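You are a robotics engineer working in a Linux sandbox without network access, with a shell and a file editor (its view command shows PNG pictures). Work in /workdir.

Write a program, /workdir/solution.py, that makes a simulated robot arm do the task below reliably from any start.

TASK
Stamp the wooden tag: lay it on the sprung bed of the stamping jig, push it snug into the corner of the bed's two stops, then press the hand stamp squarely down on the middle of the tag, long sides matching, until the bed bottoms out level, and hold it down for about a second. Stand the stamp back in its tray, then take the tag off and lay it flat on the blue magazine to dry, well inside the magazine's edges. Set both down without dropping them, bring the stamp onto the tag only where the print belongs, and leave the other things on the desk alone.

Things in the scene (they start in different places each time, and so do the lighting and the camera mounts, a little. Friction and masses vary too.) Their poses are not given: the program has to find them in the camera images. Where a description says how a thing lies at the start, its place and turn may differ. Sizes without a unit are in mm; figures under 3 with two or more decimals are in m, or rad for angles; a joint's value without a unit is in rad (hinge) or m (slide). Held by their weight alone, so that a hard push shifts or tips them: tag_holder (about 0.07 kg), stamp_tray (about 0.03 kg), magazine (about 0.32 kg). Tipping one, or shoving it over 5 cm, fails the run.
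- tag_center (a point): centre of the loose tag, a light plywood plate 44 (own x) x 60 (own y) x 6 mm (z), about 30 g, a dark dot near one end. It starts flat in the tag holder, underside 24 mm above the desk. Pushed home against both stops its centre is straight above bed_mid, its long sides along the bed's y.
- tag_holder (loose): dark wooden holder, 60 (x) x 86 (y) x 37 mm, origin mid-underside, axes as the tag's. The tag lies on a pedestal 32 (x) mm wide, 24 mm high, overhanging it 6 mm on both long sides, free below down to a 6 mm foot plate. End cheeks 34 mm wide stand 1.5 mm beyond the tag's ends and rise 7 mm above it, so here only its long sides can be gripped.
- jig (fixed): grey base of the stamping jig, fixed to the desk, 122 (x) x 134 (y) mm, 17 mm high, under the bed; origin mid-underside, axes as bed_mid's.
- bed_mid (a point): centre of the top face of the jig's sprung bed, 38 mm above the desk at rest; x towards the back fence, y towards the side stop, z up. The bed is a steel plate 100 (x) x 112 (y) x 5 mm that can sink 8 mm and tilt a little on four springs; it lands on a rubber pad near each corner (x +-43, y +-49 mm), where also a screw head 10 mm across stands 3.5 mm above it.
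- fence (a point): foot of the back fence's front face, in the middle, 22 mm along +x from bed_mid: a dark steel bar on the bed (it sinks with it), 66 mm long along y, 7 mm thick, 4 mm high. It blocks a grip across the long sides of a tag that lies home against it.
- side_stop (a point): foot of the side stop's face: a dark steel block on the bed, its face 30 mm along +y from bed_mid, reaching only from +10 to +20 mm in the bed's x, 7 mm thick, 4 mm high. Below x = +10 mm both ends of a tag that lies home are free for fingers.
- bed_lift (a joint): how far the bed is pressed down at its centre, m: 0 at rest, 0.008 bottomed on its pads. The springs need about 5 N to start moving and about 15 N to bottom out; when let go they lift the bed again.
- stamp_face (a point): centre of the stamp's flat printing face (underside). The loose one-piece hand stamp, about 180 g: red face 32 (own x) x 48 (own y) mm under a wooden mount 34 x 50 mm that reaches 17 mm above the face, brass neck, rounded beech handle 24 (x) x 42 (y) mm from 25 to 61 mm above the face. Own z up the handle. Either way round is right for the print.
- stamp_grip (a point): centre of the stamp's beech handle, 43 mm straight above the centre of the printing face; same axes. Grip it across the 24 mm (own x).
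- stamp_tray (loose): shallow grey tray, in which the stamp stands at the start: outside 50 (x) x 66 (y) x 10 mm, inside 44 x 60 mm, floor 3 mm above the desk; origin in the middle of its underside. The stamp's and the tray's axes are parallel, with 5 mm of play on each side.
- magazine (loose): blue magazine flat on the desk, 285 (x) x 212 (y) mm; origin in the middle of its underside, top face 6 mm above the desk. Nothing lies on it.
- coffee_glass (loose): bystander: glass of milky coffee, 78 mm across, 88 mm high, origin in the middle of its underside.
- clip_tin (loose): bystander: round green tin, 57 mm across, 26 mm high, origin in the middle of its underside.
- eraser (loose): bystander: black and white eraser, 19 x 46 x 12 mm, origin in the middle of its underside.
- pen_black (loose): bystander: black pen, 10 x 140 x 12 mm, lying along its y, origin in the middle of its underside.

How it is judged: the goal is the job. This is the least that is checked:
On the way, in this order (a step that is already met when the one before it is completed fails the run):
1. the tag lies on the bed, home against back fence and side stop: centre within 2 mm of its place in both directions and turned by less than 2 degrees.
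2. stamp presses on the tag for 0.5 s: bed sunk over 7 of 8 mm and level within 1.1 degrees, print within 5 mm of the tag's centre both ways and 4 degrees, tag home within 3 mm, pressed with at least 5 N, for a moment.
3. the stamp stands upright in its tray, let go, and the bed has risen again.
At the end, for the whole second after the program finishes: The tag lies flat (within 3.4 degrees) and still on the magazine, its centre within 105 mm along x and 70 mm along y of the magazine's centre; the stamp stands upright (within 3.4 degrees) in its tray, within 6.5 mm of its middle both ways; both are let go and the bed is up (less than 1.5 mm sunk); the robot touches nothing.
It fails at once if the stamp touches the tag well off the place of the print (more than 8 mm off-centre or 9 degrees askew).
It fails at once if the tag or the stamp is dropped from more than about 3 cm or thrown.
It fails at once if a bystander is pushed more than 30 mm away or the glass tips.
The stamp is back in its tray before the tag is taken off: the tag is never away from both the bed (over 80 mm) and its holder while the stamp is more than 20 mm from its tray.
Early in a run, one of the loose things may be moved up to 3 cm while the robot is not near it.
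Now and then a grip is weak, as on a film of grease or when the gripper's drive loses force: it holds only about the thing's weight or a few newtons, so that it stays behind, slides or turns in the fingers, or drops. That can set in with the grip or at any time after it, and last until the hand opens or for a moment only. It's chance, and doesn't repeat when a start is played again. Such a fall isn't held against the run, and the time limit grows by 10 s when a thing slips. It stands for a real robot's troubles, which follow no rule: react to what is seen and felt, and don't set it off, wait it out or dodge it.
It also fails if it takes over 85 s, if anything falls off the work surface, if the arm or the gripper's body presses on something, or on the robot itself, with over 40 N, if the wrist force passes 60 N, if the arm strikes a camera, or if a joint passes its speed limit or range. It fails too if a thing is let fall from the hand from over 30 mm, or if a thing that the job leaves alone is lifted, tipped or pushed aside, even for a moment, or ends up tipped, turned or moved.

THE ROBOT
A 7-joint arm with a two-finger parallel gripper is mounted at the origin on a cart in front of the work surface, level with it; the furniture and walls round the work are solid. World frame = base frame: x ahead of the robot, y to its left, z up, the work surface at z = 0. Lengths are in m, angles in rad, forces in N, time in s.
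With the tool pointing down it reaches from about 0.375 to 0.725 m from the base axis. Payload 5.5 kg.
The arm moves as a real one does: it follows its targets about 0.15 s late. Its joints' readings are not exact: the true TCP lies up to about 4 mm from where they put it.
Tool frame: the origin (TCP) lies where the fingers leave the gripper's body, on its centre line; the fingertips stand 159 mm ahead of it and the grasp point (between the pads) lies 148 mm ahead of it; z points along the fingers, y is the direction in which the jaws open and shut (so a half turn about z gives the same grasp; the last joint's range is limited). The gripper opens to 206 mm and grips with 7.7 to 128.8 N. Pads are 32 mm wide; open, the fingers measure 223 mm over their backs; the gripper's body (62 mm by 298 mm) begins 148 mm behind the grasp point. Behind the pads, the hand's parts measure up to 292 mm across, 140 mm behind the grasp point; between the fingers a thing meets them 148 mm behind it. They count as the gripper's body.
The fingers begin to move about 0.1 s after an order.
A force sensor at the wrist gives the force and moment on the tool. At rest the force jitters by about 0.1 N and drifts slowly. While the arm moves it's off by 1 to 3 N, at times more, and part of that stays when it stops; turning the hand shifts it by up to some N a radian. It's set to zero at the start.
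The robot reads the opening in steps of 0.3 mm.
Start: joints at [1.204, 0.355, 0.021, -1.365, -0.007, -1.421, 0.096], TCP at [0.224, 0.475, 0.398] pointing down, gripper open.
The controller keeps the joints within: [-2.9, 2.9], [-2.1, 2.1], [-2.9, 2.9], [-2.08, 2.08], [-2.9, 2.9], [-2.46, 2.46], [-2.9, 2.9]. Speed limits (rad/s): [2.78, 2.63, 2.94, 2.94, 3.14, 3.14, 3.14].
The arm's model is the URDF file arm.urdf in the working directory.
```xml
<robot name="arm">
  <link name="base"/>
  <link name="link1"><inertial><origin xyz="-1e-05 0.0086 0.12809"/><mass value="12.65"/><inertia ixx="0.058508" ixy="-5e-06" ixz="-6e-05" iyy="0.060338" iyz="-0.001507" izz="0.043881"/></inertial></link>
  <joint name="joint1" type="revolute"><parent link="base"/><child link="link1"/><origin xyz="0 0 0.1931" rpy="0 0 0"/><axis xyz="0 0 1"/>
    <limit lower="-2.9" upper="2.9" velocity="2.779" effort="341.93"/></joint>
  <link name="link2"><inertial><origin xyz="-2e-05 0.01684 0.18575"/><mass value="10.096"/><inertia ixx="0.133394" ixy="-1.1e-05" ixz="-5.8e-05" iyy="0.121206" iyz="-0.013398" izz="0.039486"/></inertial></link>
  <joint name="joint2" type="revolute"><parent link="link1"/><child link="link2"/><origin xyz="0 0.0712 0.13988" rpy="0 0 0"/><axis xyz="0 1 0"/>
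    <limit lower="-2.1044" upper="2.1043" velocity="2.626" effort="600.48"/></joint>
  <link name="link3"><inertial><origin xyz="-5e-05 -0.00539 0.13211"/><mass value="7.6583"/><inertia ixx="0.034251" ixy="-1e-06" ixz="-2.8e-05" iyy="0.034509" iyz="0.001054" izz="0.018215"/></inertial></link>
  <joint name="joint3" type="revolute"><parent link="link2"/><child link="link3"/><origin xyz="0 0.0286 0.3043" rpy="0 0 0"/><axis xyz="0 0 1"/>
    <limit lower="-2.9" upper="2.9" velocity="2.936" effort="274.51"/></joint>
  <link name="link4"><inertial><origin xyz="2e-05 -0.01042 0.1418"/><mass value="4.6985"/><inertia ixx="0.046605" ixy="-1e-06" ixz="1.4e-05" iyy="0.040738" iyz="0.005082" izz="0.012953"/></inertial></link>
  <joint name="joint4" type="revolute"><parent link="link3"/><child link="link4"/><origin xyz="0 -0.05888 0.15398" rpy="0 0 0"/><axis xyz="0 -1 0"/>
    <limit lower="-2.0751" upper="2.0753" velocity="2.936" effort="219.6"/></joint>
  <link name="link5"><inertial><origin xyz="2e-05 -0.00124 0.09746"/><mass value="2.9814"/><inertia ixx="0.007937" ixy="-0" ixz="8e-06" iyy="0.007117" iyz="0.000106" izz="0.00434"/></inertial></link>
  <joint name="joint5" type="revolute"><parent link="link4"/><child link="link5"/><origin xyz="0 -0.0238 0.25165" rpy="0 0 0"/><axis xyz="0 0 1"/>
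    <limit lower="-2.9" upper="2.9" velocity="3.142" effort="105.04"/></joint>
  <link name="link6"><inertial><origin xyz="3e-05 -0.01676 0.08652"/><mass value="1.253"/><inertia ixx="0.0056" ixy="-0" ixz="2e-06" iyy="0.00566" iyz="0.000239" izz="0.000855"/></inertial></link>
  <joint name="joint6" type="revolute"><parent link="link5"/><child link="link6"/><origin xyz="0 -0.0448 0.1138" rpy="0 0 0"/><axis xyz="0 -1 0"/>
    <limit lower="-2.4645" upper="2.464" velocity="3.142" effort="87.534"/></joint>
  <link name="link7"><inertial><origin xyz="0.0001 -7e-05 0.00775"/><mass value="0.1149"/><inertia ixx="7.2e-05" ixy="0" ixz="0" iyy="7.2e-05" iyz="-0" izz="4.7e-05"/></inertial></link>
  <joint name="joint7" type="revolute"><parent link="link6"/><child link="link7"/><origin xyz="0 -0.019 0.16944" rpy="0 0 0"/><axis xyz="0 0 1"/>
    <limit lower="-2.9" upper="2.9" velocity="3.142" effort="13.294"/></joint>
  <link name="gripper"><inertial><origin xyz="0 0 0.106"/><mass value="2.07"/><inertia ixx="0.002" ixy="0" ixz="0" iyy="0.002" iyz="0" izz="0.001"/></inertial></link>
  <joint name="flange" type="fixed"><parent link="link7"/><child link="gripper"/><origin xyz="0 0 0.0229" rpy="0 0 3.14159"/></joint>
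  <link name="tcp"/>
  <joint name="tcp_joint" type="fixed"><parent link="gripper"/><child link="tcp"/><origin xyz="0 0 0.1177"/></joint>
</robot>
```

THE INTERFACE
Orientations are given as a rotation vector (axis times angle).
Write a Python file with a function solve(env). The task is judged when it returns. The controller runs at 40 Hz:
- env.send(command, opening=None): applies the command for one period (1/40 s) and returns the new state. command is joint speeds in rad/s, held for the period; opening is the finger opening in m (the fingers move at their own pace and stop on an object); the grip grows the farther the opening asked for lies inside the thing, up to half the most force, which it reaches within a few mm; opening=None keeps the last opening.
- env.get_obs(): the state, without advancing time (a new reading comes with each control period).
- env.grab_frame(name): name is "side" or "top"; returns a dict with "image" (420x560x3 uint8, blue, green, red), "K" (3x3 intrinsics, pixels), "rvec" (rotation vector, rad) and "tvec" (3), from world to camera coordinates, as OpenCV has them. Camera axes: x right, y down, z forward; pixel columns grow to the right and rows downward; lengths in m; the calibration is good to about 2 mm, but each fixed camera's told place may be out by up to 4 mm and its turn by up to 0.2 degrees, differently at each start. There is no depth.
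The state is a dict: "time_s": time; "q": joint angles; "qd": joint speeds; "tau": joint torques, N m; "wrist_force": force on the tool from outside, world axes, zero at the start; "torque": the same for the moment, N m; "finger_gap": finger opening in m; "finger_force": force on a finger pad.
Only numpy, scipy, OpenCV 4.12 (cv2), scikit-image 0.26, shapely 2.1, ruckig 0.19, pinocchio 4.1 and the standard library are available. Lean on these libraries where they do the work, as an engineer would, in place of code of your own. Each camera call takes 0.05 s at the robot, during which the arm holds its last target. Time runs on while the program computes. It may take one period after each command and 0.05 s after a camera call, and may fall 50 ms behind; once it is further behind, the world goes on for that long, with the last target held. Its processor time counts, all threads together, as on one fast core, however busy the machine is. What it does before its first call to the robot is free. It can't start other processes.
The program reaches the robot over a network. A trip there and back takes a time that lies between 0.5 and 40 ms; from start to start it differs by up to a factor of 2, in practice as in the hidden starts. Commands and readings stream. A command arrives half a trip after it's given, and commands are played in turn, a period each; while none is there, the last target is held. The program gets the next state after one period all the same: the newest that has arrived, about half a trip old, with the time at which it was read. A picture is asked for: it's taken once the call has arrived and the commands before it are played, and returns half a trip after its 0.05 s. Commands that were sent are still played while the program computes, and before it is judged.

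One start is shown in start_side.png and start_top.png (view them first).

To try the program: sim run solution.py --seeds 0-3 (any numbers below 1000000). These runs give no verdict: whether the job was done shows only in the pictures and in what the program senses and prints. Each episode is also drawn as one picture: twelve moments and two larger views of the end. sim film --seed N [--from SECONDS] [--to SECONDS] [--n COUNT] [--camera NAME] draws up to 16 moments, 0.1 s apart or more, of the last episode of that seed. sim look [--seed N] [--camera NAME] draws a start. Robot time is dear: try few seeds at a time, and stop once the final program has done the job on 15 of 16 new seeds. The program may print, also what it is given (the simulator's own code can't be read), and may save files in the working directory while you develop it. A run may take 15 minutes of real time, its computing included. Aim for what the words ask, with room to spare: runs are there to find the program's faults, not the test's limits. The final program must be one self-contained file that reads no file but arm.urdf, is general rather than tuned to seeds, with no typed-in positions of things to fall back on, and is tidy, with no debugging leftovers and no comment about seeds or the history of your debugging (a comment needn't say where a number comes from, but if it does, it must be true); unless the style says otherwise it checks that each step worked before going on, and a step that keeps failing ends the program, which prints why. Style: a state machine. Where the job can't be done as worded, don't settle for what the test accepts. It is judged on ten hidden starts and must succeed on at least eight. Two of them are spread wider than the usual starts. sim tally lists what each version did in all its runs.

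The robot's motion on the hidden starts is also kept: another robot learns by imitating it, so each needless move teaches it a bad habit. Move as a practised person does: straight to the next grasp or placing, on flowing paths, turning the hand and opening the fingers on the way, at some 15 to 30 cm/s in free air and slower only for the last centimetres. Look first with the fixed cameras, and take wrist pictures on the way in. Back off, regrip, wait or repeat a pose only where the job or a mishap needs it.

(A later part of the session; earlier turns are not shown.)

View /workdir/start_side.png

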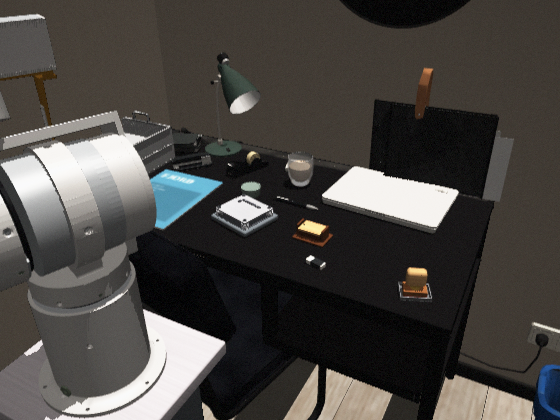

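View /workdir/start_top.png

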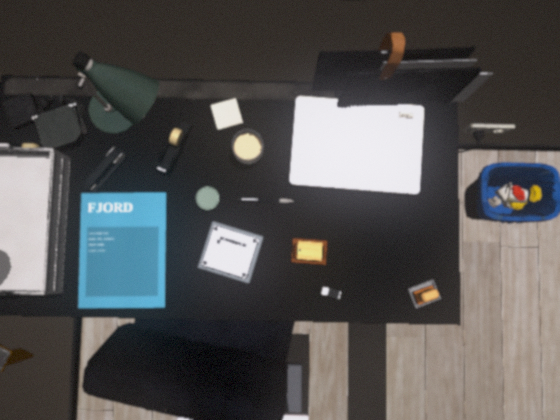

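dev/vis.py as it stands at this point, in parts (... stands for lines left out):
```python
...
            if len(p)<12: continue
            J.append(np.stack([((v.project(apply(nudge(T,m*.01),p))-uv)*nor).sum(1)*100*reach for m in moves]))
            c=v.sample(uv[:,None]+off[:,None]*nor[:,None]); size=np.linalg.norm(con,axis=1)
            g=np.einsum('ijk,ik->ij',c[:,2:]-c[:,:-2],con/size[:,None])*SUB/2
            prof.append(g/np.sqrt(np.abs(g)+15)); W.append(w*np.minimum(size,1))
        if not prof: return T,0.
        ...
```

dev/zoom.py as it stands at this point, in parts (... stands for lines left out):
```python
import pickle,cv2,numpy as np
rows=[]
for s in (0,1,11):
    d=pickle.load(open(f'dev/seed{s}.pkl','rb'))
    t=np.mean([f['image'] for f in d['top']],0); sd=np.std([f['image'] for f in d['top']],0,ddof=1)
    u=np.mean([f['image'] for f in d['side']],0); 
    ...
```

```bash
cd /workdir; cat > solution.py <<'E'
"""Stamp the wooden tag in the sprung jig, then lay it on the magazine to dry.

The job is a state machine (class Job).  It rests on three layers:

  Shape, View, fit   models of the things, fitted to the edges in the pictures
  Scene              where everything is, kept in the frame the joints report
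  Arm                overlapping jerk-limited strokes, guarded by the wrist force

The cameras and the joints are each a few millimetres off.  The scene is brought
into line with the hand by sighting the fingers, and then by touching the jig.
"""
import collections
import itertools
import os

import cv2
import numpy as np
import pinocchio as pin
import ruckig

MM = 1e-3
DEG = np.pi / 180
DT = 1 / 40


class Mishap(Exception):
    """A step went wrong; the job goes on in state `then` (None: the same step)."""

    def __init__(self, why, then=None):
        super().__init__(why)
        self.then = then


class GiveUp(Exception):
    """The job cannot be finished."""


# ---------------------------------------------------------------- geometry

def frame(x=0.0, y=0.0, z=0.0, yaw=0.0, lean=0.0):
    """4x4 pose: turned by yaw about the vertical, then by lean about its own x."""
    pose = np.eye(4)
    pose[:3, :3] = pin.rpy.rpyToMatrix(float(lean), 0.0, float(yaw))
    pose[:3, 3] = x, y, z
    return pose


def coordinates(pose):
    """The arguments of frame() for a pose."""
    return np.array([*pose[:3, 3], yaw_of(pose), np.arctan2(pose[2, 1], pose[2, 2])])


def yaw_of(pose):
    return np.arctan2(pose[1, 0], pose[0, 0])


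def tilt_of(pose):
    return np.arccos(np.clip(pose[2, 2], -1, 1))


def apply(pose, points):
    return np.asarray(points, float) @ pose[:3, :3].T + pose[:3, 3]


def relative(base, pose):
    return np.linalg.inv(base) @ pose


def twisted(pose, twist, pivot):
    """The pose moved by a twist (shift, rotation vector) given in the pivot frame."""
    move = np.eye(4)
    move[:3, :3] = pin.exp3(np.array(twist[3:], float))
    move[:3, 3] = twist[:3]
    return pivot @ move @ relative(pivot, pose)


def wrap(angle, period=2 * np.pi):
    return (angle + period / 2) % period - period / 2


def grid(*axes):
    return np.array(list(itertools.product(*axes)), float)


# ---------------------------------------------------------------- models

# A material is the mix of blue, green and red in which it stands out.
LIGHT_WOOD = (-1.0, 0.25, 1.0)
DARK_WOOD = (-0.9, -0.35, 1.0)
RED = (-0.4, -1.0, 1.2)
OCHRE = (-1.5, 0.7, 0.5)
BLUE = (1.0, 0.3, -1.0)
STEEL = (0.5, 0.4, 0.3)
GREY = (0.3, 0.2, 0.1)
PLAIN = (0.0, 0.0, 0.0)
TOP_LIGHT = 0.15            # faces that look upward are the brighter ones


def box(x, y, z, material):
    """Corners and material of a box; each size is a width or a span, in mm."""
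    spans = [s if isinstance(s, tuple) else (-s / 2, s / 2) for s in (x, y, z)]
    return grid(*spans) * MM, material


class Shape:
    """Six-sided convex parts, with points spread along their edges."""

    FACES = np.array([(0, 1, 2), (4, 5, 6), (0, 1, 4), (2, 3, 6), (0, 2, 4), (1, 3, 5)])

    def __init__(self, *parts, step=3 * MM, edges_below=np.inf):
        corners = np.array([c for c, _ in parts])
        self.corners = corners.reshape(-1, 3)
        self.middle = (self.corners.min(0) + self.corners.max(0)) / 2
        self.materials = np.array([m for _, m in parts])
        a, b, c = (corners[:, self.FACES[:, i]] for i in range(3))
        normals = np.cross(b - a, c - a)
        outward = np.sign(((a - corners.mean(1)[:, None]) * normals).sum(2))
        normals *= (outward / np.linalg.norm(normals, axis=2))[..., None]
        self.planes = np.dstack([normals, -(a * normals).sum(2)])

        first, last = np.array([(i, i | bit) for i in range(8) for bit in (1, 2, 4)
                                if not i & bit]).T
        starts = corners[:, first].reshape(-1, 3)
        spans = corners[:, last].reshape(-1, 3) - starts
        lengths = np.linalg.norm(spans, axis=1)
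        counts = (lengths / step).astype(int)
        counts[counts < 2] = 0
        edge = np.repeat(np.arange(len(counts)), counts)
        along = np.concatenate([(np.arange(n) + 0.5) / max(n, 1) for n in counts])
        points = starts[edge] + along[:, None] * spans[edge]
        keep = points[:, 2] < edges_below
        self.points = points[keep]
        self.tangents = (spans / lengths[:, None])[edge][keep]


def cast(solids, origins, rays):
    """Distance to the nearest of the (shape, pose) solids along each ray, and its look."""
    planes = np.vstack([shape.planes @ np.linalg.inv(pose) for shape, pose in solids])
    materials = np.vstack([shape.materials for shape, _ in solids])
    rate = planes[..., :3] @ np.atleast_2d(rays).T + 1e-12
    reach = -(planes[..., :3] @ np.atleast_2d(origins).T + planes[..., 3:]) / rate
    entry = np.where(rate < 0, reach, 0)
    near = entry.max(1)
    depth = np.where(near < np.where(rate > 0, reach, np.inf).min(1), near, np.inf)
    part, ray = depth.argmin(0), np.arange(depth.shape[1])
    depth = depth[part, ray]
    upward = planes[part, entry[part, :, ray].argmax(1), 2]
    return depth, (materials[part] + TOP_LIGHT * upward[:, None]) * np.isfinite(depth)[:, None]


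TAG_SIZE = np.array([44, 60, 6]) * MM
HANDLE_SIZE = np.array([24, 42]) * MM
HANDLE_MIDDLE = 43 * MM
PEDESTAL_TOP = 24 * MM
TRAY_FLOOR = 3 * MM
BED_TOP = 38 * MM
BED_TRAVEL = 8 * MM
MAGAZINE_TOP = 6 * MM

# Every origin is in the middle of the underside.
SHAPES = {
    "tag": Shape(box(44, 60, (0, 6), LIGHT_WOOD), step=2 * MM),
    "holder": Shape(box(60, 86, (0, 6), DARK_WOOD), box(32, 63, (6, 24), DARK_WOOD),
                    box(34, (31.5, 37), (6, 37), DARK_WOOD),
                    box(34, (-37, -31.5), (6, 37), DARK_WOOD)),
    # The rounded handle is stood in for by a slightly smaller box.
    "stamp": Shape(box(32, 48, (0, 4), RED), box(34, 50, (4, 17), DARK_WOOD),
                   box(22, 40, (27, 59.5), LIGHT_WOOD), step=2 * MM),
    "tray": Shape(box(50, 66, (0, 3), GREY),
                  box((22, 25), 66, (3, 10), GREY), box((-25, -22), 66, (3, 10), GREY),
                  box(44, (30, 33), (3, 10), GREY), box(44, (-33, -30), (3, 10), GREY)),
    "jig": Shape(box(122, 134, (0, 17), GREY), box(100, 112, (33, 38), STEEL),
                 box((22, 29), 66, (38, 42), PLAIN), box((10, 20), (30, 37), (38, 42), PLAIN),
                 *[box((x - 4, x + 4), (y - 4, y + 4), (38, 41.5), PLAIN)
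                   for x in (-43, 43) for y in (-49, 49)], step=4.1 * MM),
    "magazine": Shape(box(212, 285, (0, 6), BLUE), step=12 * MM),
    "glass": Shape(box(78, 78, (0, 88), PLAIN), step=np.inf),
}

# Boxes round the links, in the frames of joints 1 to 6: they only say what the arm hides.
LINKS = [Shape(box(*size, PLAIN), step=np.inf) for size in (
    (220, (-120, 170), (-190, 250)), (200, (-80, 130), (-100, 305)),
    (170, (-120, 90), (0, 240)), (150, (-100, 60), (-80, 250)),
    (130, (-110, 70), (0, 180)), (110, (-75, 60), (-60, 200)))]

FINGER_LENGTH = 159 * MM
FINGER_THICKNESS = 8.5 * MM
PAD_WIDTH = 32 * MM
PAD_MIDDLE = 11 * MM        # the grasp point, above the fingertips


def hand_shape(gap):
    """The hand: origin between the fingertips, x across the jaws, z up the fingers."""
    parts = [box(298, 62, (159, 260), GREY)]
    for side in (-1, 1):
        face = side * gap / 2 / MM
        corners, material = box((face + 2 * side, face + 8.5 * side), 32, (0, 159), OCHRE)
        corners[[5, 7], 0] += side * 4.5 * MM       # thicker towards the root
        parts += [(corners, material), box((face, face + 2 * side), 32, (0, 84), GREY)]
    return Shape(*parts, edges_below=0.1)


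# ---------------------------------------------------------------- vision

class View:
    """One picture and the camera that took it, its place corrected by `shift`."""

    def __init__(self, shot, shift):
        self.image = cv2.GaussianBlur(shot["image"].astype(np.float32), (0, 0), 0.6)
        rotation = cv2.Rodrigues(shot["rvec"])[0]
        self.eye = shift - rotation.T @ shot["tvec"]
        self.matrix = shot["K"] @ rotation
        self.robot = []         # the robot's (shape, pose) solids, the hand first

    def project(self, points):
        image = (points - self.eye) @ self.matrix.T
        return image[..., :2] / image[..., 2:]

    def rays(self, pixels):
        return np.c_[pixels, np.ones(len(pixels))] @ np.linalg.inv(self.matrix).T

    def outline(self, shape, pose, others):
        """Visible edge points: on the shape, in pixels, normal, colour step, weight."""
        world = apply(pose, shape.points)
        pixels = self.project(world)
        along = self.project(apply(pose, shape.points + shape.tangents * MM)) - pixels
        length = np.linalg.norm(along, axis=1) + 1e-9
        normals = along[:, ::-1] * [1, -1] / length[:, None]
        beside = np.vstack([pixels - 0.1 * normals, pixels + 0.1 * normals])
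        depth, look = cast([(shape, pose), *others], self.eye, self.rays(beside))
        step = look[len(pixels):] - look[:len(pixels)]
        size = np.linalg.norm(step, axis=1)
        unhidden = depth.reshape(2, -1).min(0) > (world - self.eye) @ self.matrix[2] - 1.5 * MM
        seen = unhidden & (size > 0.12)
        weight = length / length.max() * np.minimum(size, 1)
        return (shape.points[seen], pixels[seen], normals[seen],
                step[seen] / size[seen, None], weight[seen])

    def share_seen(self, shape, pose):
        """How much of the shape the robot leaves in sight."""
        depth, _ = cast(self.robot, self.eye, apply(pose, shape.points) - self.eye)
        return np.mean(depth > 1)

    def blobs(self, mask, height):
        """Rectangles round the mask's patches within reach: (pose, width, length)."""
        contours, _ = cv2.findContours(mask.astype(np.uint8), cv2.RETR_LIST,
                                       cv2.CHAIN_APPROX_NONE)
        found = []
        for contour in contours:
            if len(contour) < 20:
                continue
            rays = self.rays(contour[:, 0])
            points = self.eye + rays * (height - self.eye[2]) / rays[:, 2:]
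            (x, y), (width, length), angle = cv2.minAreaRect(points[:, :2].astype(np.float32))
            yaw = angle * DEG + (np.pi / 2 if width > length else 0)
            if x > 0.3 and 0.35 < np.hypot(x, y) < 0.9:
                found.append((frame(x, y, height, wrap(yaw, np.pi)), *sorted((width, length))))
        return found


Match = collections.namedtuple("Match", "pose support")
SUBPIXELS = 3


def fit(views, shape, pose, reach, others=(), pivot=None, rounds=(1, 0.3, 0.1)):
    """Move a shape so that its edges fall on the colour steps they should cause.

    reach: how far to search along and about the pivot's axes (0: not at all).  The
    pivot is the shape's middle unless given.  The support is the share of edge found.
    """
    moves = np.diag(reach)[np.flatnonzero(reach)]
    steps = {1: 15, 2: 15, 3: 9, 4: 5}.get(len(moves), 3)
    lattice = grid(*[np.linspace(-1, 1, steps)] * len(moves)).astype(np.float32)
    for scale in rounds:
        centre = pivot
        if pivot is None:
            centre = frame(*apply(pose, shape.middle), yaw_of(pose))
        span = (16 if scale > 0.5 else 6) * SUBPIXELS + 1
        offsets = np.arange(-span, span + 1)[:, None] / SUBPIXELS
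        slopes, profiles, weights = [], [], []
        for view in views:
            robot = [solid for solid in view.robot if solid[0] is not shape]
            points, pixels, normals, step, weight = view.outline(shape, pose, [*others, *robot])
            if len(points) < 12:
                continue
            moved = [view.project(apply(twisted(pose, move / 100, centre), points))
                     for move in moves]
            slopes.append(((moved - pixels) * normals).sum(2) * 100 * scale * SUBPIXELS)
            across = (pixels[:, None] + offsets * normals[:, None]).astype(np.float32)
            colours = cv2.remap(view.image, across, None, cv2.INTER_CUBIC,
                                borderMode=cv2.BORDER_REPLICATE)
            rise = np.einsum("ijk,ik->ij", colours[:, 2:] - colours[:, :-2], step) * SUBPIXELS / 2
            profiles.append(rise / np.sqrt(np.abs(rise) + 15))
            weights.append(weight)
        if not profiles:
            return Match(pose, 0.0)
        slopes = np.hstack(slopes).astype(np.float32)
        profiles = np.vstack(profiles).astype(np.float32)
        weights = np.hstack(weights).astype(np.float32)
        rows = np.tile(np.arange(len(profiles), dtype=np.float32), (len(lattice), 1))
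        best, width = np.zeros(len(moves), np.float32), 1.0
        for _ in range(2 if steps > 5 else 4):
            trials = np.clip(best + lattice * width, -1, 1)
            strength = cv2.remap(profiles, trials @ slopes + (span - 1), rows, cv2.INTER_LINEAR)
            winner = (strength @ weights).argmax()
            best, width = trials[winner], width * 1.2 / (steps - 1)
        pose = twisted(pose, best @ moves * scale, centre)
    return Match(pose, float((strength[winner] > 1.2) @ weights / weights.sum()))


def best_fit(views, shape, starts, reach, others=(), pivot=None):
    """Try many starting poses roughly, and finish the most promising ones."""
    rough = sorted((fit(views, shape, start, reach, others, pivot, rounds=(1,))
                    for start in starts), key=lambda match: -match.support)
    fine = [fit(views, shape, match.pose, reach, others, pivot) for match in rough[:2]]
    return max(fine, key=lambda match: match.support, default=Match(np.eye(4), 0.0))


def flat(shift, turn):
    """Search reach for a thing that slides on a level surface."""
    return shift, shift, 0, 0, 0, turn


def wood_mask(view):
    blue, _, red = cv2.split(view.image)
    return (red - blue > 30) & (red - blue > 0.36 * red)


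def light_wood_mask(view):
    _, green, red = cv2.split(view.image)
    return wood_mask(view) & (green > 0.69 * red) & (red > 70)


class Scene:
    """The poses of the things that are not in the hand."""

    SURE = {"tag": 0.8, "stamp": 0.68, "tray": 0.7, "jig": 0.7}     # support of a true fit

    def __init__(self):
        self.pose = {}
        self.desk = 0.0
        self.camera_shift = {"top": np.zeros(3), "side": np.zeros(3)}
        self.side_eye = None

    def solids(self, *without):
        return [(SHAPES[name], pose) for name, pose in self.pose.items() if name not in without]

    def heights(self, points, *without):
        """Height of the topmost known surface above each (x, y)."""
        origins = np.c_[np.atleast_2d(points)[:, :2], np.ones(len(np.atleast_2d(points)))]
        depth, _ = cast(self.solids(*without), origins, [0.0, 0.0, -1.0])
        return np.maximum(1 - depth, self.desk)

    def shift(self, offset):
        """Move everything, cameras included, to agree better with the hand."""
        for name, pose in self.pose.items():
            self.pose[name] = frame(*offset) @ pose
        for name, shift in self.camera_shift.items():
            self.camera_shift[name] = shift + offset
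        self.desk += offset[2]

    def raise_desk(self, rise, at):
        """Correct the desk's height without changing how the side camera sees the hand."""
        sight = at - self.side_eye
        self.shift(sight * rise / sight[2])

    def survey(self, top, side):
        """Find everything from scratch."""
        self.pose = {}
        blue, green, red = cv2.split(top.image)

        grey = (np.minimum(blue, red) > 55) & (np.abs(red - blue) < 0.25 * blue)
        self.require("jig", best_fit([top], SHAPES["jig"], [
            frame(*pose[:2, 3], 0, yaw_of(pose) + quarter * np.pi / 2)
            for pose, width, length in top.blobs(grey, 17 * MM)
            if 90 * MM < width and length < 165 * MM for quarter in range(4)
        ], flat(10 * MM, 6 * DEG)))

        tags = [frame(*pose[:2, 3], PEDESTAL_TOP, yaw_of(pose))
                for pose, width, length in top.blobs(light_wood_mask(top), 30 * MM)
                if 34 * MM < width < 56 * MM and 52 * MM < length < 75 * MM]
        self.require("tag", max(
            (fit([top], SHAPES["tag"], tag, flat(8 * MM, 8 * DEG),
                 [(SHAPES["holder"], tag @ frame(z=-PEDESTAL_TOP))]) for tag in tags),
            key=lambda match: match.support, default=Match(None, 0.0)))
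        self.pose["holder"] = self.pose["tag"] @ frame(z=-PEDESTAL_TOP)

        self.require("stamp", best_fit([top], SHAPES["stamp"], [
            frame(*pose[:2, 3], TRAY_FLOOR, yaw_of(pose))
            for pose, width, length in top.blobs(wood_mask(top), 25 * MM)
            if 28 * MM < width < 55 * MM and 45 * MM < length < 80 * MM
        ], flat(8 * MM, 12 * DEG)))
        self.pose["tray"] = fit([top], SHAPES["tray"], self.pose["stamp"] @ frame(z=-TRAY_FLOOR),
                                flat(5 * MM, 4 * DEG), self.solids()).pose

        if not self.spot_magazine(top):
            raise Mishap("the magazine is not to be seen")
        coffee = (red > 110) & (red - blue > 0.07 * red) & (green > 0.8 * red)
        for pose, width, length in top.blobs(coffee, 65 * MM):
            if 55 * MM < width and length < 85 * MM:
                self.pose["glass"] = frame(*pose[:2, 3])

        errors = [self.pose[name][:3, 3] - fit([side], SHAPES[name], self.pose[name],
                                               flat(22 * MM, 3 * DEG)).pose[:3, 3]
                  for name in ("jig", "tag", "stamp")]
        self.camera_shift["side"] = self.camera_shift["side"] + np.median(errors, axis=0)
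        self.side_eye = side.eye

    def require(self, name, match):
        if match.support < 0.6:
            raise Mishap(f"the {name} is not to be seen")
        self.pose[name] = match.pose

    def spot_magazine(self, top):
        blue, green, red = cv2.split(top.image)
        mask = (blue - red > 0.22 * blue) & (green - red > 0.14 * blue) & (blue > 45)
        for pose, width, length in top.blobs(mask, self.desk + MAGAZINE_TOP):
            if 180 * MM < width < 245 * MM and 255 * MM < length < 320 * MM:
                self.pose["magazine"] = pose @ frame(z=-MAGAZINE_TOP)
                return True
        return False

    def track(self, name, view, held=()):
        """Fit a thing where it was, or else up to 4 cm around; None if that fails."""
        shape, pose = SHAPES[name], self.pose[name]
        reach = flat(8 * MM, 8 * DEG)
        match = fit([view], shape, pose, reach, [*self.solids(name), *held])
        if match.support < self.SURE[name]:
            around = np.arange(-2, 3) * 14 * MM
            starts = [pose @ frame(x, y) for x, y in grid(around, around) if np.hypot(x, y) < 0.033]
            match = best_fit([view], shape, starts, reach,
                             [*self.solids(name, "holder", "tray"), *held])
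        return match.pose if match.support >= self.SURE[name] else None

    def move(self, name, pose):
        """Note a thing's new pose; a holder or tray that it sits in has gone with it."""
        seat = {"tag": "holder", "stamp": "tray"}.get(name)
        if seat and np.linalg.norm(relative(self.pose[seat], self.pose[name])[:2, 3]) < 8 * MM:
            self.pose[seat] = pose @ relative(self.pose[name], self.pose[seat])
        self.pose[name] = pose

    def search(self, name, top, side):
        """Look all over the desk for a fallen tag or stamp, however it lies."""
        self.pose.pop(name, None)
        shape = SHAPES[name]
        lying = {"tag": [frame()],
                 "stamp": [frame(), frame(lean=95 * DEG), frame(lean=96 * DEG) @ frame(yaw=np.pi / 2)]}
        starts = []
        for mask in (light_wood_mask(top), wood_mask(top)):
            for blob, width, length in top.blobs(mask, self.desk + 30 * MM):
                if not (15 * MM < width < 75 * MM and 30 * MM < length < 95 * MM):
                    continue
                floor = self.heights(blob[:2, 3])[0]
                for rest, quarter in itertools.product(lying[name], range(4)):
                    if quarter > 1 and tilt_of(rest) == 0:
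                        continue
                    pose = frame(yaw=yaw_of(blob) + quarter * np.pi / 2) @ rest
                    pose = frame(z=floor - apply(pose, shape.corners)[:, 2].min()) @ pose
                    middle = apply(pose, shape.middle)
                    sight = blob[:3, 3] - top.eye
                    seen = top.eye + sight * (middle[2] - top.eye[2]) / sight[2]
                    starts.append(frame(*(seen - middle)) @ pose)
        others = self.solids()
        rough = sorted((fit([top], shape, start, flat(12 * MM, 12 * DEG), others, rounds=(1, 0.3))
                        for start in starts), key=lambda match: -match.support)
        free = (3 * MM, 3 * MM, 4 * MM, 10 * DEG, 10 * DEG, 4 * DEG)
        return best_fit([top, side], shape, [frame(z=lift) @ match.pose for match in rough[:4]
                                             for lift in (0, 6 * MM, 12 * MM)], free, others)


# ---------------------------------------------------------------- motion

CRUISE_SPEED = 0.3
CLIMB_SPEED = 0.2
ACCELERATION = 0.8
JERK = 5.0
TURN_RADIUS = 0.19          # a turn is timed like a move along an arc of this radius
INNER_REACH = 0.45          # long moves bow outward to keep this far from the base
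WRIST_RANGE = 2.8
CAMERA_TIME = 0.05
KNOCK_FORCE = 12.0
HAND_TO_TCP = frame(z=FINGER_LENGTH, yaw=np.pi / 2, lean=np.pi)


class Stroke:
    """A jerk-limited move of the hand's five coordinates, from rest to rest."""

    def __init__(self, change, speed, bow=0.0):
        self.change, self.bow, self.start = change, bow, 0.0
        self.length = max(np.linalg.norm(change[:3]),
                          np.abs(change[3:]).max() * TURN_RADIUS, 1e-6)
        limits = ruckig.InputParameter(1)
        limits.current_position, limits.target_position = [0.0], [self.length]
        limits.max_velocity = [speed]
        limits.max_acceleration, limits.max_jerk = [ACCELERATION], [JERK]
        self.profile = ruckig.Trajectory(1)
        ruckig.Ruckig(1).calculate(limits, self.profile)

    @property
    def end(self):
        return self.start + self.profile.duration

    def at_share(self, share):
        return share * self.change + 4 * share * (1 - share) * self.bow

    def at_time(self, time):
        elapsed = np.clip(time - self.start, 0, self.profile.duration)
        return self.at_share(self.profile.at_time(elapsed)[0][0] / self.length)

    def time_for(self, distance):
        """How long it takes to cover the first `distance`."""
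        if distance <= 0:
            return 0.0
        return self.profile.get_first_time_at_position(0, min(distance, 0.98 * self.length))


def vertical(rise):
    return np.array([0, 0, rise, 0, 0])


def level(change):
    return change * [1, 1, 0, 1, 1]


class Arm:
    """Drives the fingertips' (x, y, z, yaw, lean) along a sum of overlapping strokes."""

    def __init__(self, env):
        self.env = env
        urdf = os.path.join(os.path.dirname(os.path.abspath(__file__)), "arm.urdf")
        self.model = pin.buildModelFromUrdf(urdf if os.path.exists(urdf) else "arm.urdf")
        self.data = self.model.createData()
        self.tcp = self.model.getFrameId("tcp")
        self.state = env.get_obs()
        self.history = collections.deque([self.state], maxlen=16)
        self.joints = self.state["q"].copy()
        self.target = self.origin = coordinates(self.hand_pose(self.joints))
        self.strokes = []
        self.clock = 0.0
        self.opening = None
        self.watch = None       # called after every period

    def hand_pose(self, joints):
        pin.framesForwardKinematics(self.model, self.data, joints)
        return self.data.oMf[self.tcp].homogeneous @ np.linalg.inv(HAND_TO_TCP)

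    @property
    def hand(self):
        return self.hand_pose(self.state["q"])

    @property
    def goal(self):
        """Where the strokes under way will end."""
        return self.origin + sum(stroke.change for stroke in self.strokes)

    @property
    def end(self):
        return max((stroke.end for stroke in self.strokes), default=self.clock)

    def solve_joints(self, target, joints):
        """Inverse kinematics with the third joint left where it is."""
        wanted = frame(*target) @ HAND_TO_TCP
        free = [0, 1, 3, 4, 5, 6]
        joints = joints.copy()
        for _ in range(2):
            jacobian = pin.computeFrameJacobian(self.model, self.data, joints, self.tcp,
                                                pin.LOCAL_WORLD_ALIGNED)[:, free]
            now = self.hand_pose(joints) @ HAND_TO_TCP
            error = np.r_[wanted[:3, 3] - now[:3, 3], pin.log3(wanted[:3, :3] @ now[:3, :3].T)]
            joints[free] += np.linalg.solve(jacobian.T @ jacobian + 1e-5 * np.eye(6),
                                            jacobian.T @ error)
            joints = np.clip(joints, self.model.lowerPositionLimit + 0.02,
                             self.model.upperPositionLimit - 0.02)
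        return joints

    def nearest(self, poses):
        """Of equally good hand poses, the coordinates reached with the least turn."""
        options = []
        for pose, laps in itertools.product(poses, (-1, 0, 1)):
            goal = coordinates(pose)
            turn = wrap(goal[3] - self.target[3]) + 2 * np.pi * laps
            goal[3] = self.target[3] + turn
            swing = np.arctan2(goal[1], goal[0]) - np.arctan2(self.target[1], self.target[0])
            wrist = abs(self.joints[6] + swing - turn)
            options.append((wrist > WRIST_RANGE, abs(turn), goal))
        return min(options, key=lambda option: option[:2])[2]

    def step(self, pace=1.0):
        self.clock += DT * pace
        self.target = self.origin + sum(stroke.at_time(self.clock) for stroke in self.strokes)
        if self.clock >= self.end:
            self.origin, self.strokes = self.target, []
        speeds = (self.solve_joints(self.target, self.joints) - self.joints) / DT
        speeds /= max(1.0, np.max(np.abs(speeds) / (0.8 * self.model.velocityLimit)))
        self.joints += speeds * DT
        self.state = self.env.send(speeds, self.opening)
        self.history.append(self.state)
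        if self.watch:
            self.watch()

    def add(self, stroke, start=0.0):
        stroke.start = max(start, self.clock)
        self.strokes.append(stroke)
        return stroke

    def slide(self, velocity):
        """One period at a given (x, y, z) velocity."""
        self.origin = self.origin + np.r_[velocity, 0, 0] * DT
        self.step()

    def force(self):
        """The wrist force, without the offset that it has had lately."""
        earlier = [state["wrist_force"] for state in list(self.history)[:-4] or self.history]
        return self.state["wrist_force"] - np.median(earlier, axis=0)

    def run(self, until=None, limit=KNOCK_FORCE):
        """Follow the strokes; running into something is a mishap."""
        until = self.end if until is None else until
        while self.clock < until:
            self.step()
            if np.linalg.norm(self.force()) > limit:
                self.give_way()
                raise Mishap("the hand ran into something")

    def wait(self, seconds):
        for _ in range(round(seconds / DT)):
            self.step()

    def halt(self):
        """Slow down along the path and forget the rest of it."""
        if self.strokes:
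            for pace in np.linspace(1, 0, 9)[1:]:
                self.step(pace)
        self.origin, self.strokes = self.target, []

    def give_way(self, axes=(1, 1, 1)):
        """Stop on contact: take back the lead that the target has over the hand."""
        self.origin, self.strokes = self.target, []
        lead = (self.target[:3] - self.hand[:3, 3]) * axes
        for _ in range(2):
            self.slide(-lead / (2 * DT))

    def cross(self, goal, height, leave):
        """Rise to `height` and, from the height `leave` on, cross to above the goal."""
        start = self.goal
        across = self.crossing(goal)
        rise = height - start[2]
        if rise > 0:
            climb = self.add(Stroke(vertical(rise), CLIMB_SPEED), self.end - 0.15)
            return self.add(across, climb.start + climb.time_for(leave - start[2]))
        if rise < -20 * MM:
            across = Stroke(across.change + vertical(rise), CRUISE_SPEED, across.bow)
        return self.add(across)

    def crossing(self, goal):
        start = self.goal
        middle = (start[:2] + goal[:2]) / 2
        radius = min(INNER_REACH + 0.03, np.hypot(*start[:2]), np.hypot(*goal[:2]))
        bow = middle * max(0.0, radius / np.hypot(*middle) - 1)
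        return Stroke(level(goal - start), CRUISE_SPEED, np.r_[bow, 0, 0, 0])

    def descend(self, height, enter):
        """Go down to `height`, so timed that it is straight down from `enter` on."""
        top = self.goal[2]
        down = Stroke(vertical(height - top), CLIMB_SPEED)
        return self.add(down, self.end - 0.08 - down.time_for(top - enter))

    def touch_down(self, speed, depth):
        """Creep on from the end of the descent until something is felt; its height."""
        self.add(Stroke(vertical(-depth), speed), self.end - 0.12)
        felt = 0
        while self.strokes:
            before = self.hand[2, 3]
            self.step()
            push, height = self.force()[2], self.hand[2, 3]
            slow = before - height < 25 * MM * DT
            felt = felt + 1 if push > (2.2 if slow else 4.0) else 0
            if felt == 1:
                contact = height
            if felt > 1 or push > 6:
                return contact
        raise Mishap("nothing was felt where the hand should have touched down")

    def picture(self, camera, shift):
        """A View that knows where the robot was when it was taken."""
        view = View(self.env.grab_frame(camera), shift)
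        before, self.state = self.state, self.env.get_obs()
        times = before["time_s"], self.state["time_s"]
        share = np.interp(times[1] - CAMERA_TIME, times, (0, 1))
        hand = self.hand_pose(before["q"] + share * (self.state["q"] - before["q"]))
        view.robot = [(hand_shape(self.state["finger_gap"]), hand)]
        view.robot += [(link, self.data.oMi[i].homogeneous) for i, link in enumerate(LINKS, 1)]
        return view


# ---------------------------------------------------------------- the job

TRIES = 4                   # failures of one step that end the job
HEADROOM = 28 * MM          # between what is carried and what it passes over
LOW_CLUTTER = 30 * MM       # pen, eraser and tin are all lower than this
SQUEEZE = 6 * MM            # the opening is asked for this far inside the thing
HALF_TURN = frame(yaw=np.pi)

LAY_PLACE = (-18 * MM, -9 * MM)     # on the bed, with room for a finger before the fence
PUSH_GAP = 50 * MM          # the fingertips then push in line with fence and side stop
PUSH_HEIGHT = 2 * MM
PUSH_RUN_UP = 6 * MM
PUSH_FORCE = 5.0
PRESS_FORCE = 21.0
PRESS_TIME = 1.1


class Job:
    """Each state is a method that does one step, checks it and returns the next state."""

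    def __init__(self, env):
        self.arm = Arm(env)
        self.scene = Scene()
        self.held = None        # name of the thing in the hand
        self.grip = None        # its pose in the hand
        self.leave = 0.0        # height from which the hand is free to move sideways
        self.sighted = False    # the scene has been lined up with the fingers
        self.printed = False

    def run(self):
        failures = collections.Counter()
        state = self.survey
        while state:
            self.say(state.__name__)
            try:
                state = state()
            except Mishap as mishap:
                self.say(f"  {mishap}")
                failures[state] += 1
                if failures[state] >= TRIES:
                    raise GiveUp(f"{state.__name__} failed {TRIES} times: {mishap}") from mishap
                self.arm.watch = None
                self.arm.halt()
                self.arm.watch = self.check_grip if self.held else None
                state = mishap.then or state
        self.say("done")

    def say(self, text):
        print(f"{self.arm.state['time_s']:5.1f} s  {text}")

    # ---- states

    def survey(self):
        self.scene.survey(self.look("top"), self.look("side"))
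        return self.pick_tag

    def pick_tag(self):
        self.reach_for("tag", self.plan_tag_grip)
        if self.printed:
            self.check_stamp_in_tray()
        self.take("tag")
        return self.set_out_tag if self.printed else self.lay_tag

    def lay_tag(self):
        miss = self.lower(lambda: self.bed @ frame(*LAY_PLACE), creep=15 * MM)
        self.arm.give_way((0, 0, 1))
        square = tilt_of(self.grip) < DEG
        self.let_go(play=5 * MM)
        if abs(miss) > 5 * MM or not square:
            raise Mishap("the tag did not come down flat on the bed", self.find_tag)
        self.scene.raise_desk(miss, self.bed[:3, 3])
        self.scene.pose["tag"] = frame(z=self.bed[2, 3] - self.scene.pose["tag"][2, 3]) \
            @ self.arm.hand @ self.grip @ frame() if False else self.scene.pose["tag"]
        return self.push_home

    def push_home(self):
        """Take the tag's near corner between the open fingertips and push it home."""
        arm, bed = self.arm, self.bed
        corner = np.r_[-TAG_SIZE[:2] / 2, PUSH_HEIGHT]
        pusher = frame(*corner, yaw=-np.pi / 4) @ frame(y=(PUSH_GAP - PAD_WIDTH) / 2)
        lies = apply(relative(bed, self.scene.pose["tag"]), SHAPES["tag"].corners)[:, :2].min(0)
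        behind = lies - corner[:2] - PUSH_RUN_UP
        start = bed @ frame(*behind) @ pusher
        goal = arm.nearest([start, start @ HALF_TURN])
        above = bed[2, 3] + TAG_SIZE[2] + 3 * MM
        arm.cross(goal, above + 7 * MM if self.is_near(goal) else self.headroom(goal), self.leave)
        arm.descend(goal[2], above)
        self.open_on_the_way(PUSH_GAP)
        self.leave = above
        arm.run(limit=7)

        felt = self.push_into_corner((bed @ pusher)[:3, 3])
        arm.add(Stroke(np.r_[bed[:3, :3] @ [-8 * MM, -8 * MM, 0], 0, 0], 0.06))
        arm.run(limit=30)
        self.say(f"  stops felt {felt / MM} mm")
        if np.abs(felt).max() > 6 * MM:
            raise Mishap("the tag stopped short of the corner", self.find_tag)
        self.scene.shift(bed[:3, :3] @ [*felt, 0])
        self.scene.pose["tag"] = self.bed
        return self.pick_stamp

    def pick_stamp(self):
        self.reach_for("stamp", self.plan_stamp_grip)
        if not self.printed:
            self.check_tag_home()
        self.take("stamp")
        return self.return_stamp if self.printed else self.press

    def press(self):
        arm = self.arm
        miss = self.lower(lambda: self.bed @ frame(z=TAG_SIZE[2]), creep=14 * MM, printing=True)
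        self.say(f"  miss {miss / MM:.1f}")
        unloaded = arm.state["wrist_force"][2] - arm.force()[2]
        touched = arm.hand[2, 3]
        arm.origin, arm.strokes = arm.target, []
        self.scene.pose["stamp"] = arm.hand @ self.grip
        held_down = 0.0
        while held_down < PRESS_TIME:
            force = arm.state["wrist_force"][2] - unloaded
            if force < PRESS_FORCE - (3 if held_down else 0):
                held_down = 0.0
                arm.slide([0, 0, -np.interp(force, (7, 13), (14 * MM, 3 * MM))])
            else:
                held_down += DT
                arm.step()
            if touched - arm.target[2] > 35 * MM:
                raise Mishap("the bed does not bottom out", self.return_stamp)
        sunk = touched - arm.hand[2, 3]
        self.say(f"  held down with {force:.0f} N, {sunk / MM:.1f} mm deep")
        self.printed = sunk > BED_TRAVEL - 2 * MM
        self.refresh("tray")
        arm.add(Stroke(vertical(touched + 4 * MM - arm.target[2]), 0.04))
        self.leave = touched + 8 * MM
        arm.run(arm.end - 0.15, limit=50)
        if not self.printed:
            raise Mishap("the bed stopped before it was down", self.return_stamp)
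        return self.return_stamp

    def return_stamp(self):
        miss = self.lower(lambda: self.scene.pose["tray"] @ frame(z=TRAY_FLOOR), creep=7 * MM)
        self.arm.give_way((0, 0, 1))
        self.say(f"  miss {miss / MM:.1f}")
        self.let_go(play=10 * MM)
        if miss > 4.5 * MM:
            raise Mishap("the stamp did not reach the tray's floor", self.find_stamp)
        if not self.printed:
            return self.pick_stamp
        self.scene.spot_magazine(self.refresh("tag"))
        return self.pick_tag

    def set_out_tag(self):
        def place():
            magazine = self.scene.pose["magazine"]
            return frame(*magazine[:2, 3], self.scene.desk + MAGAZINE_TOP, heading)

        heading = yaw_of(self.arm.hand @ self.grip)
        miss = self.lower(place, creep=7 * MM)
        self.say(f"  miss {miss / MM:.1f}")
        self.arm.give_way((0, 0, 1))
        self.let_go(play=10 * MM)
        return self.withdraw

    def withdraw(self):
        self.arm.add(Stroke(vertical(0.07), CLIMB_SPEED))
        self.arm.run()
        tag, _ = self.observe("tag")
        if tag is None or not self.on_magazine(tag):
            raise Mishap("the tag is not seen lying on the magazine", self.find_tag)
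        return None

    def find_tag(self):
        tag = self.find("tag")
        if self.printed:
            return None if self.on_magazine(tag) else self.pick_tag
        on_bed = relative(self.bed, tag)
        pushable = (tilt_of(on_bed) < 4 * DEG and abs(on_bed[2, 3]) < 2.5 * MM
                    and abs(wrap(yaw_of(on_bed), np.pi)) < 12 * DEG
                    and -30 * MM < on_bed[0, 3] < 2 * MM and -14 * MM < on_bed[1, 3] < -3 * MM)
        return self.push_home if pushable else self.pick_tag

    def find_stamp(self):
        stamp = self.find("stamp")
        if tilt_of(stamp) > 40 * DEG:
            raise GiveUp("the stamp has fallen over")
        if self.printed and self.in_tray(stamp):
            return self.pick_tag
        return self.pick_stamp

    # ---- looking

    @property
    def bed(self):
        return self.scene.pose["jig"] @ frame(z=BED_TOP)

    def look(self, camera):
        return self.arm.picture(camera, self.scene.camera_shift[camera])

    def observe(self, name):
        """A thing's pose (None if unseen) and the top view, using the clearer camera."""
        top = view = self.look("top")
        if top.share_seen(SHAPES[name], self.scene.pose[name]) < 0.9:
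            view = self.look("side")
        return self.scene.track(name, view), top

    def refresh(self, name):
        pose, top = self.observe(name)
        if pose is not None:
            self.scene.pose[name] = pose
        return top

    def sight_fingers(self, view):
        """Line the view's hand up with the fingers in it; how far they were off."""
        shape, hand = view.robot[0]
        others = self.scene.solids(self.held)
        if self.held:
            others.append((SHAPES[self.held], hand @ self.grip))
        reach = 22 * MM if not self.sighted else 12 * MM
        match = fit([view], shape, hand, flat(reach, 0), others)
        self.say(f"  fingers {(match.pose - hand)[:2, 3] / MM} {match.support:.2f}")
        if match.support < 0.6:
            return None
        view.robot[0] = shape, match.pose
        return (match.pose - hand)[:3, 3]

    def inspect_grip(self):
        """See how the thing sits in the fingers; True if it has turned in them."""
        view = self.look("side")
        if self.sight_fingers(view) is None:
            return False
        shape, hand = SHAPES[self.held], view.robot[0][1]
        pads = hand @ frame(z=PAD_MIDDLE if self.held == "stamp" else 3 * MM)
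        others = self.scene.solids(self.held)
        reach = (0, 10 * MM, 6 * MM, 12 * DEG, 0, 0)
        match = fit([view], shape, hand @ self.grip, reach, others, pads)
        if match.support < self.scene.SURE[self.held]:
            starts = [twisted(hand @ self.grip, (0, 0, drop, turn, 0, 0), pads)
                      for drop in np.arange(-2, 2) * 10 * MM for turn in np.arange(-2, 3) * 20 * DEG]
            match = best_fit([view], shape, starts, reach, others, pads)
        slip = coordinates(relative(pads, match.pose) @ np.linalg.inv(relative(pads, hand @ self.grip)))
        self.say(f"  slip {slip[1:3] / MM} {slip[4] / DEG:.1f} {match.support:.2f}")
        if match.support < 0.55:
            return False
        turned = abs(slip[4]) > 4.5 * DEG
        if turned:
            self.grip = relative(hand, match.pose)
        else:
            reach = (0, 4 * MM, 4 * MM, 0, 0, 0)
            slip = fit([view], shape, hand @ frame(*slip[:3]) @ self.grip, reach, others, pads).pose
            _, along, down = relative(hand, slip)[:3, 3] - self.grip[:3, 3]
            self.grip = frame(0, along, down if abs(down) > 2.5 * MM else 0) @ self.grip
        return turned

    def find(self, name):
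        """Locate a thing that has got away, standing aside if the hand hides it."""
        arm, scene = self.arm, self.scene
        if name in scene.pose:
            pose, _ = self.observe(name)
            if pose is not None and tilt_of(pose) < DEG:
                scene.pose[name] = pose
                return pose
        bearing = min(np.arctan2(arm.target[1], arm.target[0]) + 0.6, 1.15)
        aside = np.array([0.5 * np.cos(bearing), 0.5 * np.sin(bearing), 0.17,
                          arm.target[3], 0.0])
        arm.cross(arm.nearest([frame(*aside), frame(*aside) @ HALF_TURN]), aside[2], self.leave)
        arm.run()
        match = scene.search(name, self.look("top"), self.look("side"))
        self.say(f"  search {match.pose[:3, 3] / MM} {tilt_of(match.pose) / DEG:.1f} {match.support:.2f}")
        if match.support < 0.55:
            raise Mishap(f"the {name} is not to be seen")
        scene.pose[name] = match.pose
        return match.pose

    # ---- checks

    def check_grip(self):
        """Runs every period while something is held."""
        state = self.arm.state
        if state["finger_gap"] < self.arm.opening + SQUEEZE / 3:
            name, self.held, self.arm.watch = self.held, None, None
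            raise Mishap(f"the {name} has slipped out of the fingers",
                         self.find_tag if name == "tag" else self.find_stamp)

    def check_tag_home(self):
        tag, _ = self.observe("tag")
        if tag is None:
            raise Mishap("the tag is not seen on the bed", self.find_tag)
        off = coordinates(relative(self.bed, tag))
        self.say(f"  tag off {off[:2] / MM} {wrap(off[3], np.pi) / DEG:.1f}")
        if np.abs(off[:2]).max() > 2.5 * MM or abs(wrap(off[3], np.pi)) > 3 * DEG:
            self.scene.pose["tag"] = tag
            raise Mishap("the tag is not home", self.find_tag)

    def check_stamp_in_tray(self):
        stamp, _ = self.observe("stamp")
        if stamp is None or not self.in_tray(stamp):
            raise Mishap("the stamp is not seen standing in its tray", self.find_stamp)

    def in_tray(self, stamp):
        off = relative(self.scene.pose["tray"] @ frame(z=TRAY_FLOOR), stamp)
        self.say(f"  stamp off {off[:2, 3] / MM}")
        return np.abs(off[:2, 3]).max() < 6 * MM and off[2, 3] < 3 * MM and tilt_of(off) < 5 * DEG

    def on_magazine(self, tag):
        off = relative(self.scene.pose["magazine"], tag)
        self.say(f"  tag on magazine {off[:2, 3] / MM}")
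        return abs(off[0, 3]) < 50 * MM and abs(off[1, 3]) < 80 * MM

    # ---- gripping and placing

    def plan_tag_grip(self):
        """The best way onto the tag's sides or ends: (hand pose, width, play per finger)."""
        tag = self.scene.pose["tag"]
        options = []
        for axis, aside, play in itertools.product((0, 1), (0, -10 * MM, 10 * MM),
                                                   (12 * MM, 7 * MM, 4 * MM)):
            jaws = tag @ frame(z=TAG_SIZE[2] / 2, yaw=axis * np.pi / 2) @ frame(y=aside)
            hand = frame(*jaws[:3, 3], yaw_of(jaws))
            across = TAG_SIZE[axis] / 2 + np.linspace(2 * MM, play + FINGER_THICKNESS + MM, 7)
            footprint = grid(np.r_[-across, across], np.linspace(-18.5, 18.5, 11) * MM, [0])
            floor = self.scene.heights(apply(hand, footprint), "tag").max()
            tips = max(hand[2, 3] - TAG_SIZE[2] / 2 - MM, floor + 1.2 * MM)
            overlap = min(hand[2, 3] + TAG_SIZE[2] / 2 - tips, 4.5 * MM)
            cost = (-overlap + 0.03 * abs(aside) - 0.05 * play + 0.2 * MM * axis
                    + 10 * MM * abs(jaws[2, 0]))
            hand[2, 3] = tips
            options.append((cost, hand, TAG_SIZE[axis], play))
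        return min(options, key=lambda option: option[0])[1:]

    def plan_stamp_grip(self):
        handle = self.scene.pose["stamp"] @ frame(z=HANDLE_MIDDLE)
        return frame(*handle[:3, 3], yaw_of(handle)) @ frame(z=-PAD_MIDDLE), HANDLE_SIZE[0], 12 * MM

    def is_near(self, goal):
        return np.hypot(*(goal - self.arm.goal)[:2]) < 60 * MM

    def headroom(self, goal, hanging=0.0):
        """Height of the fingertips at which the way to the goal is clear."""
        stroke = self.arm.crossing(goal)
        way = [self.arm.goal[:2] + stroke.at_share(share)[:2]
               for share in np.linspace(0, 1, 2 + int(stroke.length / 0.04))]
        swept = (np.array(way)[:, None] + grid(*[np.linspace(-0.05, 0.05, 6)] * 2)).reshape(-1, 2)
        highest = max(self.scene.heights(swept, self.held).max(), LOW_CLUTTER)
        return highest + hanging + HEADROOM

    def open_on_the_way(self, opening):
        """Set the opening as soon as the fingers are clear of what they have left."""
        while self.arm.strokes and self.arm.hand[2, 3] < self.leave - 2 * MM:
            self.arm.run(self.arm.clock + DT / 2)
        self.arm.opening = opening

    def reach_for(self, name, plan):
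        """Bring the open fingers round a thing, with a last look on the way in."""
        arm, scene = self.arm, self.scene
        for _ in range(3):
            hand, self.width, play = plan()
            goal = arm.nearest([hand, hand @ HALF_TURN])
            above = apply(scene.pose[name], SHAPES[name].corners)[:, 2].max() + 8 * MM
            arm.cross(goal, max(self.headroom(goal), above + 25 * MM), self.leave)
            down = arm.descend(goal[2], above)
            self.open_on_the_way(self.width + 2 * play)
            self.leave = above
            arm.run(down.start + 0.1)

            view = self.look("side")
            error = self.sight_fingers(view)
            seen = scene.track(name, view)
            if seen is not None:
                change = relative(scene.pose[name], seen)
                self.say(f"  seen {change[:2, 3] / MM} {yaw_of(change) / DEG:.1f}")
                if np.hypot(*change[:2, 3]) > 4 * MM or abs(yaw_of(change)) > 5 * DEG:
                    scene.move(name, seen)
            if error is not None and not self.sighted:
                scene.shift(-error)
                self.sighted = True

            hand = plan()[0]
            correction = arm.nearest([hand, hand @ HALF_TURN]) - arm.goal
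            if np.linalg.norm(correction[:3]) < 11 * MM and abs(correction[3]) < 10 * DEG:
                arm.add(Stroke(correction, CRUISE_SPEED))
                arm.run(limit=7)
                return
            self.say(f"  the {name} has moved")
            arm.halt()
        raise Mishap(f"the {name} is not where it was seen")

    def take(self, name):
        """Close the fingers and check that the thing is between them."""
        arm = self.arm
        opened, arm.opening = arm.opening, self.width - SQUEEZE
        for _ in range(30):
            gap = arm.state["finger_gap"]
            arm.step()
            if gap < opened - 3 * MM and gap - arm.state["finger_gap"] < 0.2 * MM:
                break
        self.say(f"  gap {arm.state['finger_gap'] / MM:.1f} {arm.state['finger_force']:.0f}")
        if abs(arm.state["finger_gap"] - self.width) > 2.5 * MM:
            arm.opening = opened
            arm.wait(0.25)
            raise Mishap(f"the fingers did not close on the {name}",
                         self.find_tag if name == "tag" else self.find_stamp)
        # The pads square the thing up and centre it between them.
        grip = relative(arm.hand, self.scene.pose[name])
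        axis = grip[:3, np.abs(grip[0, :3]).argmax()]
        turn = np.cross(axis * np.sign(axis[0]), [1, 0, 0])
        grip = twisted(grip, (0, 0, 0, *turn), frame(z=PAD_MIDDLE))
        grip[0, 3] -= apply(grip, SHAPES[name].middle)[0]
        self.held, self.grip, arm.watch = name, grip, self.check_grip
        self.leave = arm.hand[2, 3] + 15 * MM

    def lower(self, place, creep, printing=False):
        """Carry the held thing to place() and down until it touches; how much too early."""
        arm = self.arm

        def aim():
            hands = [place() @ turn @ np.linalg.inv(self.grip) for turn in (frame(), HALF_TURN)]
            goal = arm.nearest(hands)
            tips = goal[2] - PAD_WIDTH / 2 * abs(np.sin(goal[4]))
            goal[2] += max(0.0, place()[2, 3] - tips)       # the fingertips may land first
            return goal

        for _ in range(3):
            goal = aim()
            hanging = goal[2] - place()[2, 3]
            arm.cross(goal, self.headroom(goal, hanging), self.leave)
            down = arm.descend(goal[2] + 4 * MM, goal[2] + 14 * MM)
            arm.run(down.start + 0.1, limit=25)
            self.leave = goal[2] + 14 * MM
            if self.inspect_grip() and printing:
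                raise Mishap("the stamp has turned in the fingers", self.return_stamp)
            correction = aim() - goal
            if np.abs(correction[:3]).max() < 8 * MM and abs(correction[4]) < DEG:
                arm.add(Stroke(correction, CRUISE_SPEED))
                self.scene.pose[self.held] = place()
                return arm.touch_down(creep, 4 * MM + 20 * MM) - aim()[2]
            self.say(f"  the {self.held} has shifted in the fingers")
            arm.halt()
        raise Mishap(f"the {self.held} keeps shifting in the fingers")

    def let_go(self, play):
        arm = self.arm
        name, self.held, arm.watch = self.held, None, None
        self.scene.pose[name][:2, 3] = (arm.hand @ self.grip)[:2, 3]
        arm.opening = self.width + 2 * play
        for _ in range(20):
            arm.step()
            if arm.state["finger_gap"] > self.width + 2 * MM:
                break
        self.leave = apply(self.scene.pose[name], SHAPES[name].corners)[:, 2].max() + 3 * MM

    def push_into_corner(self, home):
        """Push to the fence, then along it to the side stop; where each was met, from home."""
        arm = self.arm
        axes = self.bed[:3, :2]
        unloaded = np.median([state["wrist_force"] for state in list(arm.history)[-3:]], axis=0)
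        met = np.full(2, np.nan)
        velocity = np.zeros(2)
        for _ in range(round(6 / DT)):
            force = (unloaded - arm.state["wrist_force"]) @ axes
            at = (arm.hand[:3, 3] - home) @ axes
            to_go = (home - arm.target[:3]) @ axes
            if np.isnan(met[0]):
                wanted = np.array([np.interp(to_go[0], (2 * MM, 12 * MM), (10 * MM, 45 * MM)),
                                   np.clip((to_go[1] - 4.5 * MM) * 5, 0, 30 * MM)])
                if force[0] > PUSH_FORCE:
                    met[0] = at[0]
                    arm.slide(axes @ [(at[0] + to_go[0]) / (2 * DT), 0])
                    velocity[0] = 0
                    continue
            else:
                wanted = np.array([np.clip((PUSH_FORCE - force[0]) * 1.5, -8, 8) * MM, 10 * MM])
                if force[1] > PUSH_FORCE + 0.7 * max(force[0], 0):
                    return at
            if at.max() > 10 * MM or np.abs(force).max() > 30:
                break
            velocity += np.clip(wanted - velocity, -0.4 * DT, 0.4 * DT)
            arm.slide(axes @ velocity)
        raise Mishap("the stops were not felt", self.find_tag)


def solve(env):
    cv2.setNumThreads(1)
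    try:
        Job(env).run()
    except GiveUp as reason:
        print(f"gave up: {reason}")
E
python - <<'E'
s=open('/workdir/solution.py').read()
old=s[s.index('        self.scene.raise_desk(miss, self.bed[:3, 3])'):s.index('        return self.push_home\n\n    def push_home')]
s=s.replace(old,'''        laid = self.scene.pose["tag"]
        self.scene.raise_desk(miss, self.bed[:3, 3])
        self.scene.pose["tag"] = frame(z=miss) @ laid
        self.say(f"  miss {miss / MM:.1f}")
''')
open('/workdir/solution.py','w').write(s)
E
cat > dev/run.py <<'E'
import sys,os,pickle,time,numpy as np,traceback
sys.path.insert(0,'/workdir')
import importlib.util
spec=importlib.util.spec_from_file_location('solution','/workdir/solution.py'); S=importlib.util.module_from_spec(spec); spec.loader.exec_module(S)
np.set_printoptions(precision=1,suppress=True)
class Rec:
    def __init__(s,env): s.env=env; s.F=None; s.job=None; s.buf=[]
    def put(s,x):
        s.buf.append(x)
        if s.F:
            for b in s.buf: pickle.dump(b,s.F)
            s.buf=[]; s.F.flush()
    def get_obs(s): return s.env.get_obs()
    def send(s,c,o=None):
        r=s.env.send(c,o); s.put(('s',r,s.job.arm.target.copy(),o)); return r
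    def grab_frame(s,n):
        f=s.env.grab_frame(n)
        if s.F is None:
            k='%07d'%int(abs(f['tvec'][0]*1e9)%1e7); print('LOG',k); s.F=open(f'/workdir/dev/logs/{k}.pkl','wb')
        j=s.job
        s.put(('f',n,f,s.env.get_obs(),j.arm.state,{k:v.copy() for k,v in j.scene.pose.items()},dict(j.scene.camera_shift),j.held,j.grip)); return f
def solve(env):
    r=Rec(env); S.cv2.setNumThreads(1)
    j=r.job=S.Job(r); say=j.say
    def say2(t): say(t); r.put(('m',j.arm.state['time_s'],t))
    j.say=say2
    if os.path.exists('/workdir/dev/inject.py'): exec(open('/workdir/dev/inject.py').read(),dict(S=S,j=j,r=r,np=np))
    try: j.run()
    except S.GiveUp as e: print('gave up:',e)
E
mkdir -p dev/logs
cat > dev/go.sh <<'E'
#!/bin/bash
cd /workdir; sim run dev/run.py --seeds $1 > dev/out.txt 2>&1
awk '/^seed [0-9]+:/{s=$2; gsub(":","",s)} /LOG/{print "mv dev/logs/"$2".pkl dev/logs/seed"s".pkl"}' dev/out.txt | sh
cat dev/out.txt >> dev/all.txt; grep -v "printed:\|LOG" dev/out.txt
E
chmod +x dev/go.sh
cat > dev/t4.py <<'E'
import sys,pickle,time,glob; sys.path.insert(0,'.'); from solution import *
np.set_printoptions(precision=1,suppress=True,linewidth=200)
cv2.setNumThreads(1)
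for s in range(12):
    d=pickle.load(open(f'dev/seed{s}.pkl','rb')); sc=Scene(); t=time.process_time()
    sc.survey(View(d['top'][0],np.zeros(3)),View(d['side'][0],np.zeros(3)))
    print(s,'%.2f'%(time.process_time()-t),sc.camera_shift['side']*1e3,{k:np.r_[v[:2,3]*1e3,yaw_of(v)/DEG].round().astype(int).tolist() for k,v in sc.pose.items() if k!='holder'})
E
python dev/t4.py
```

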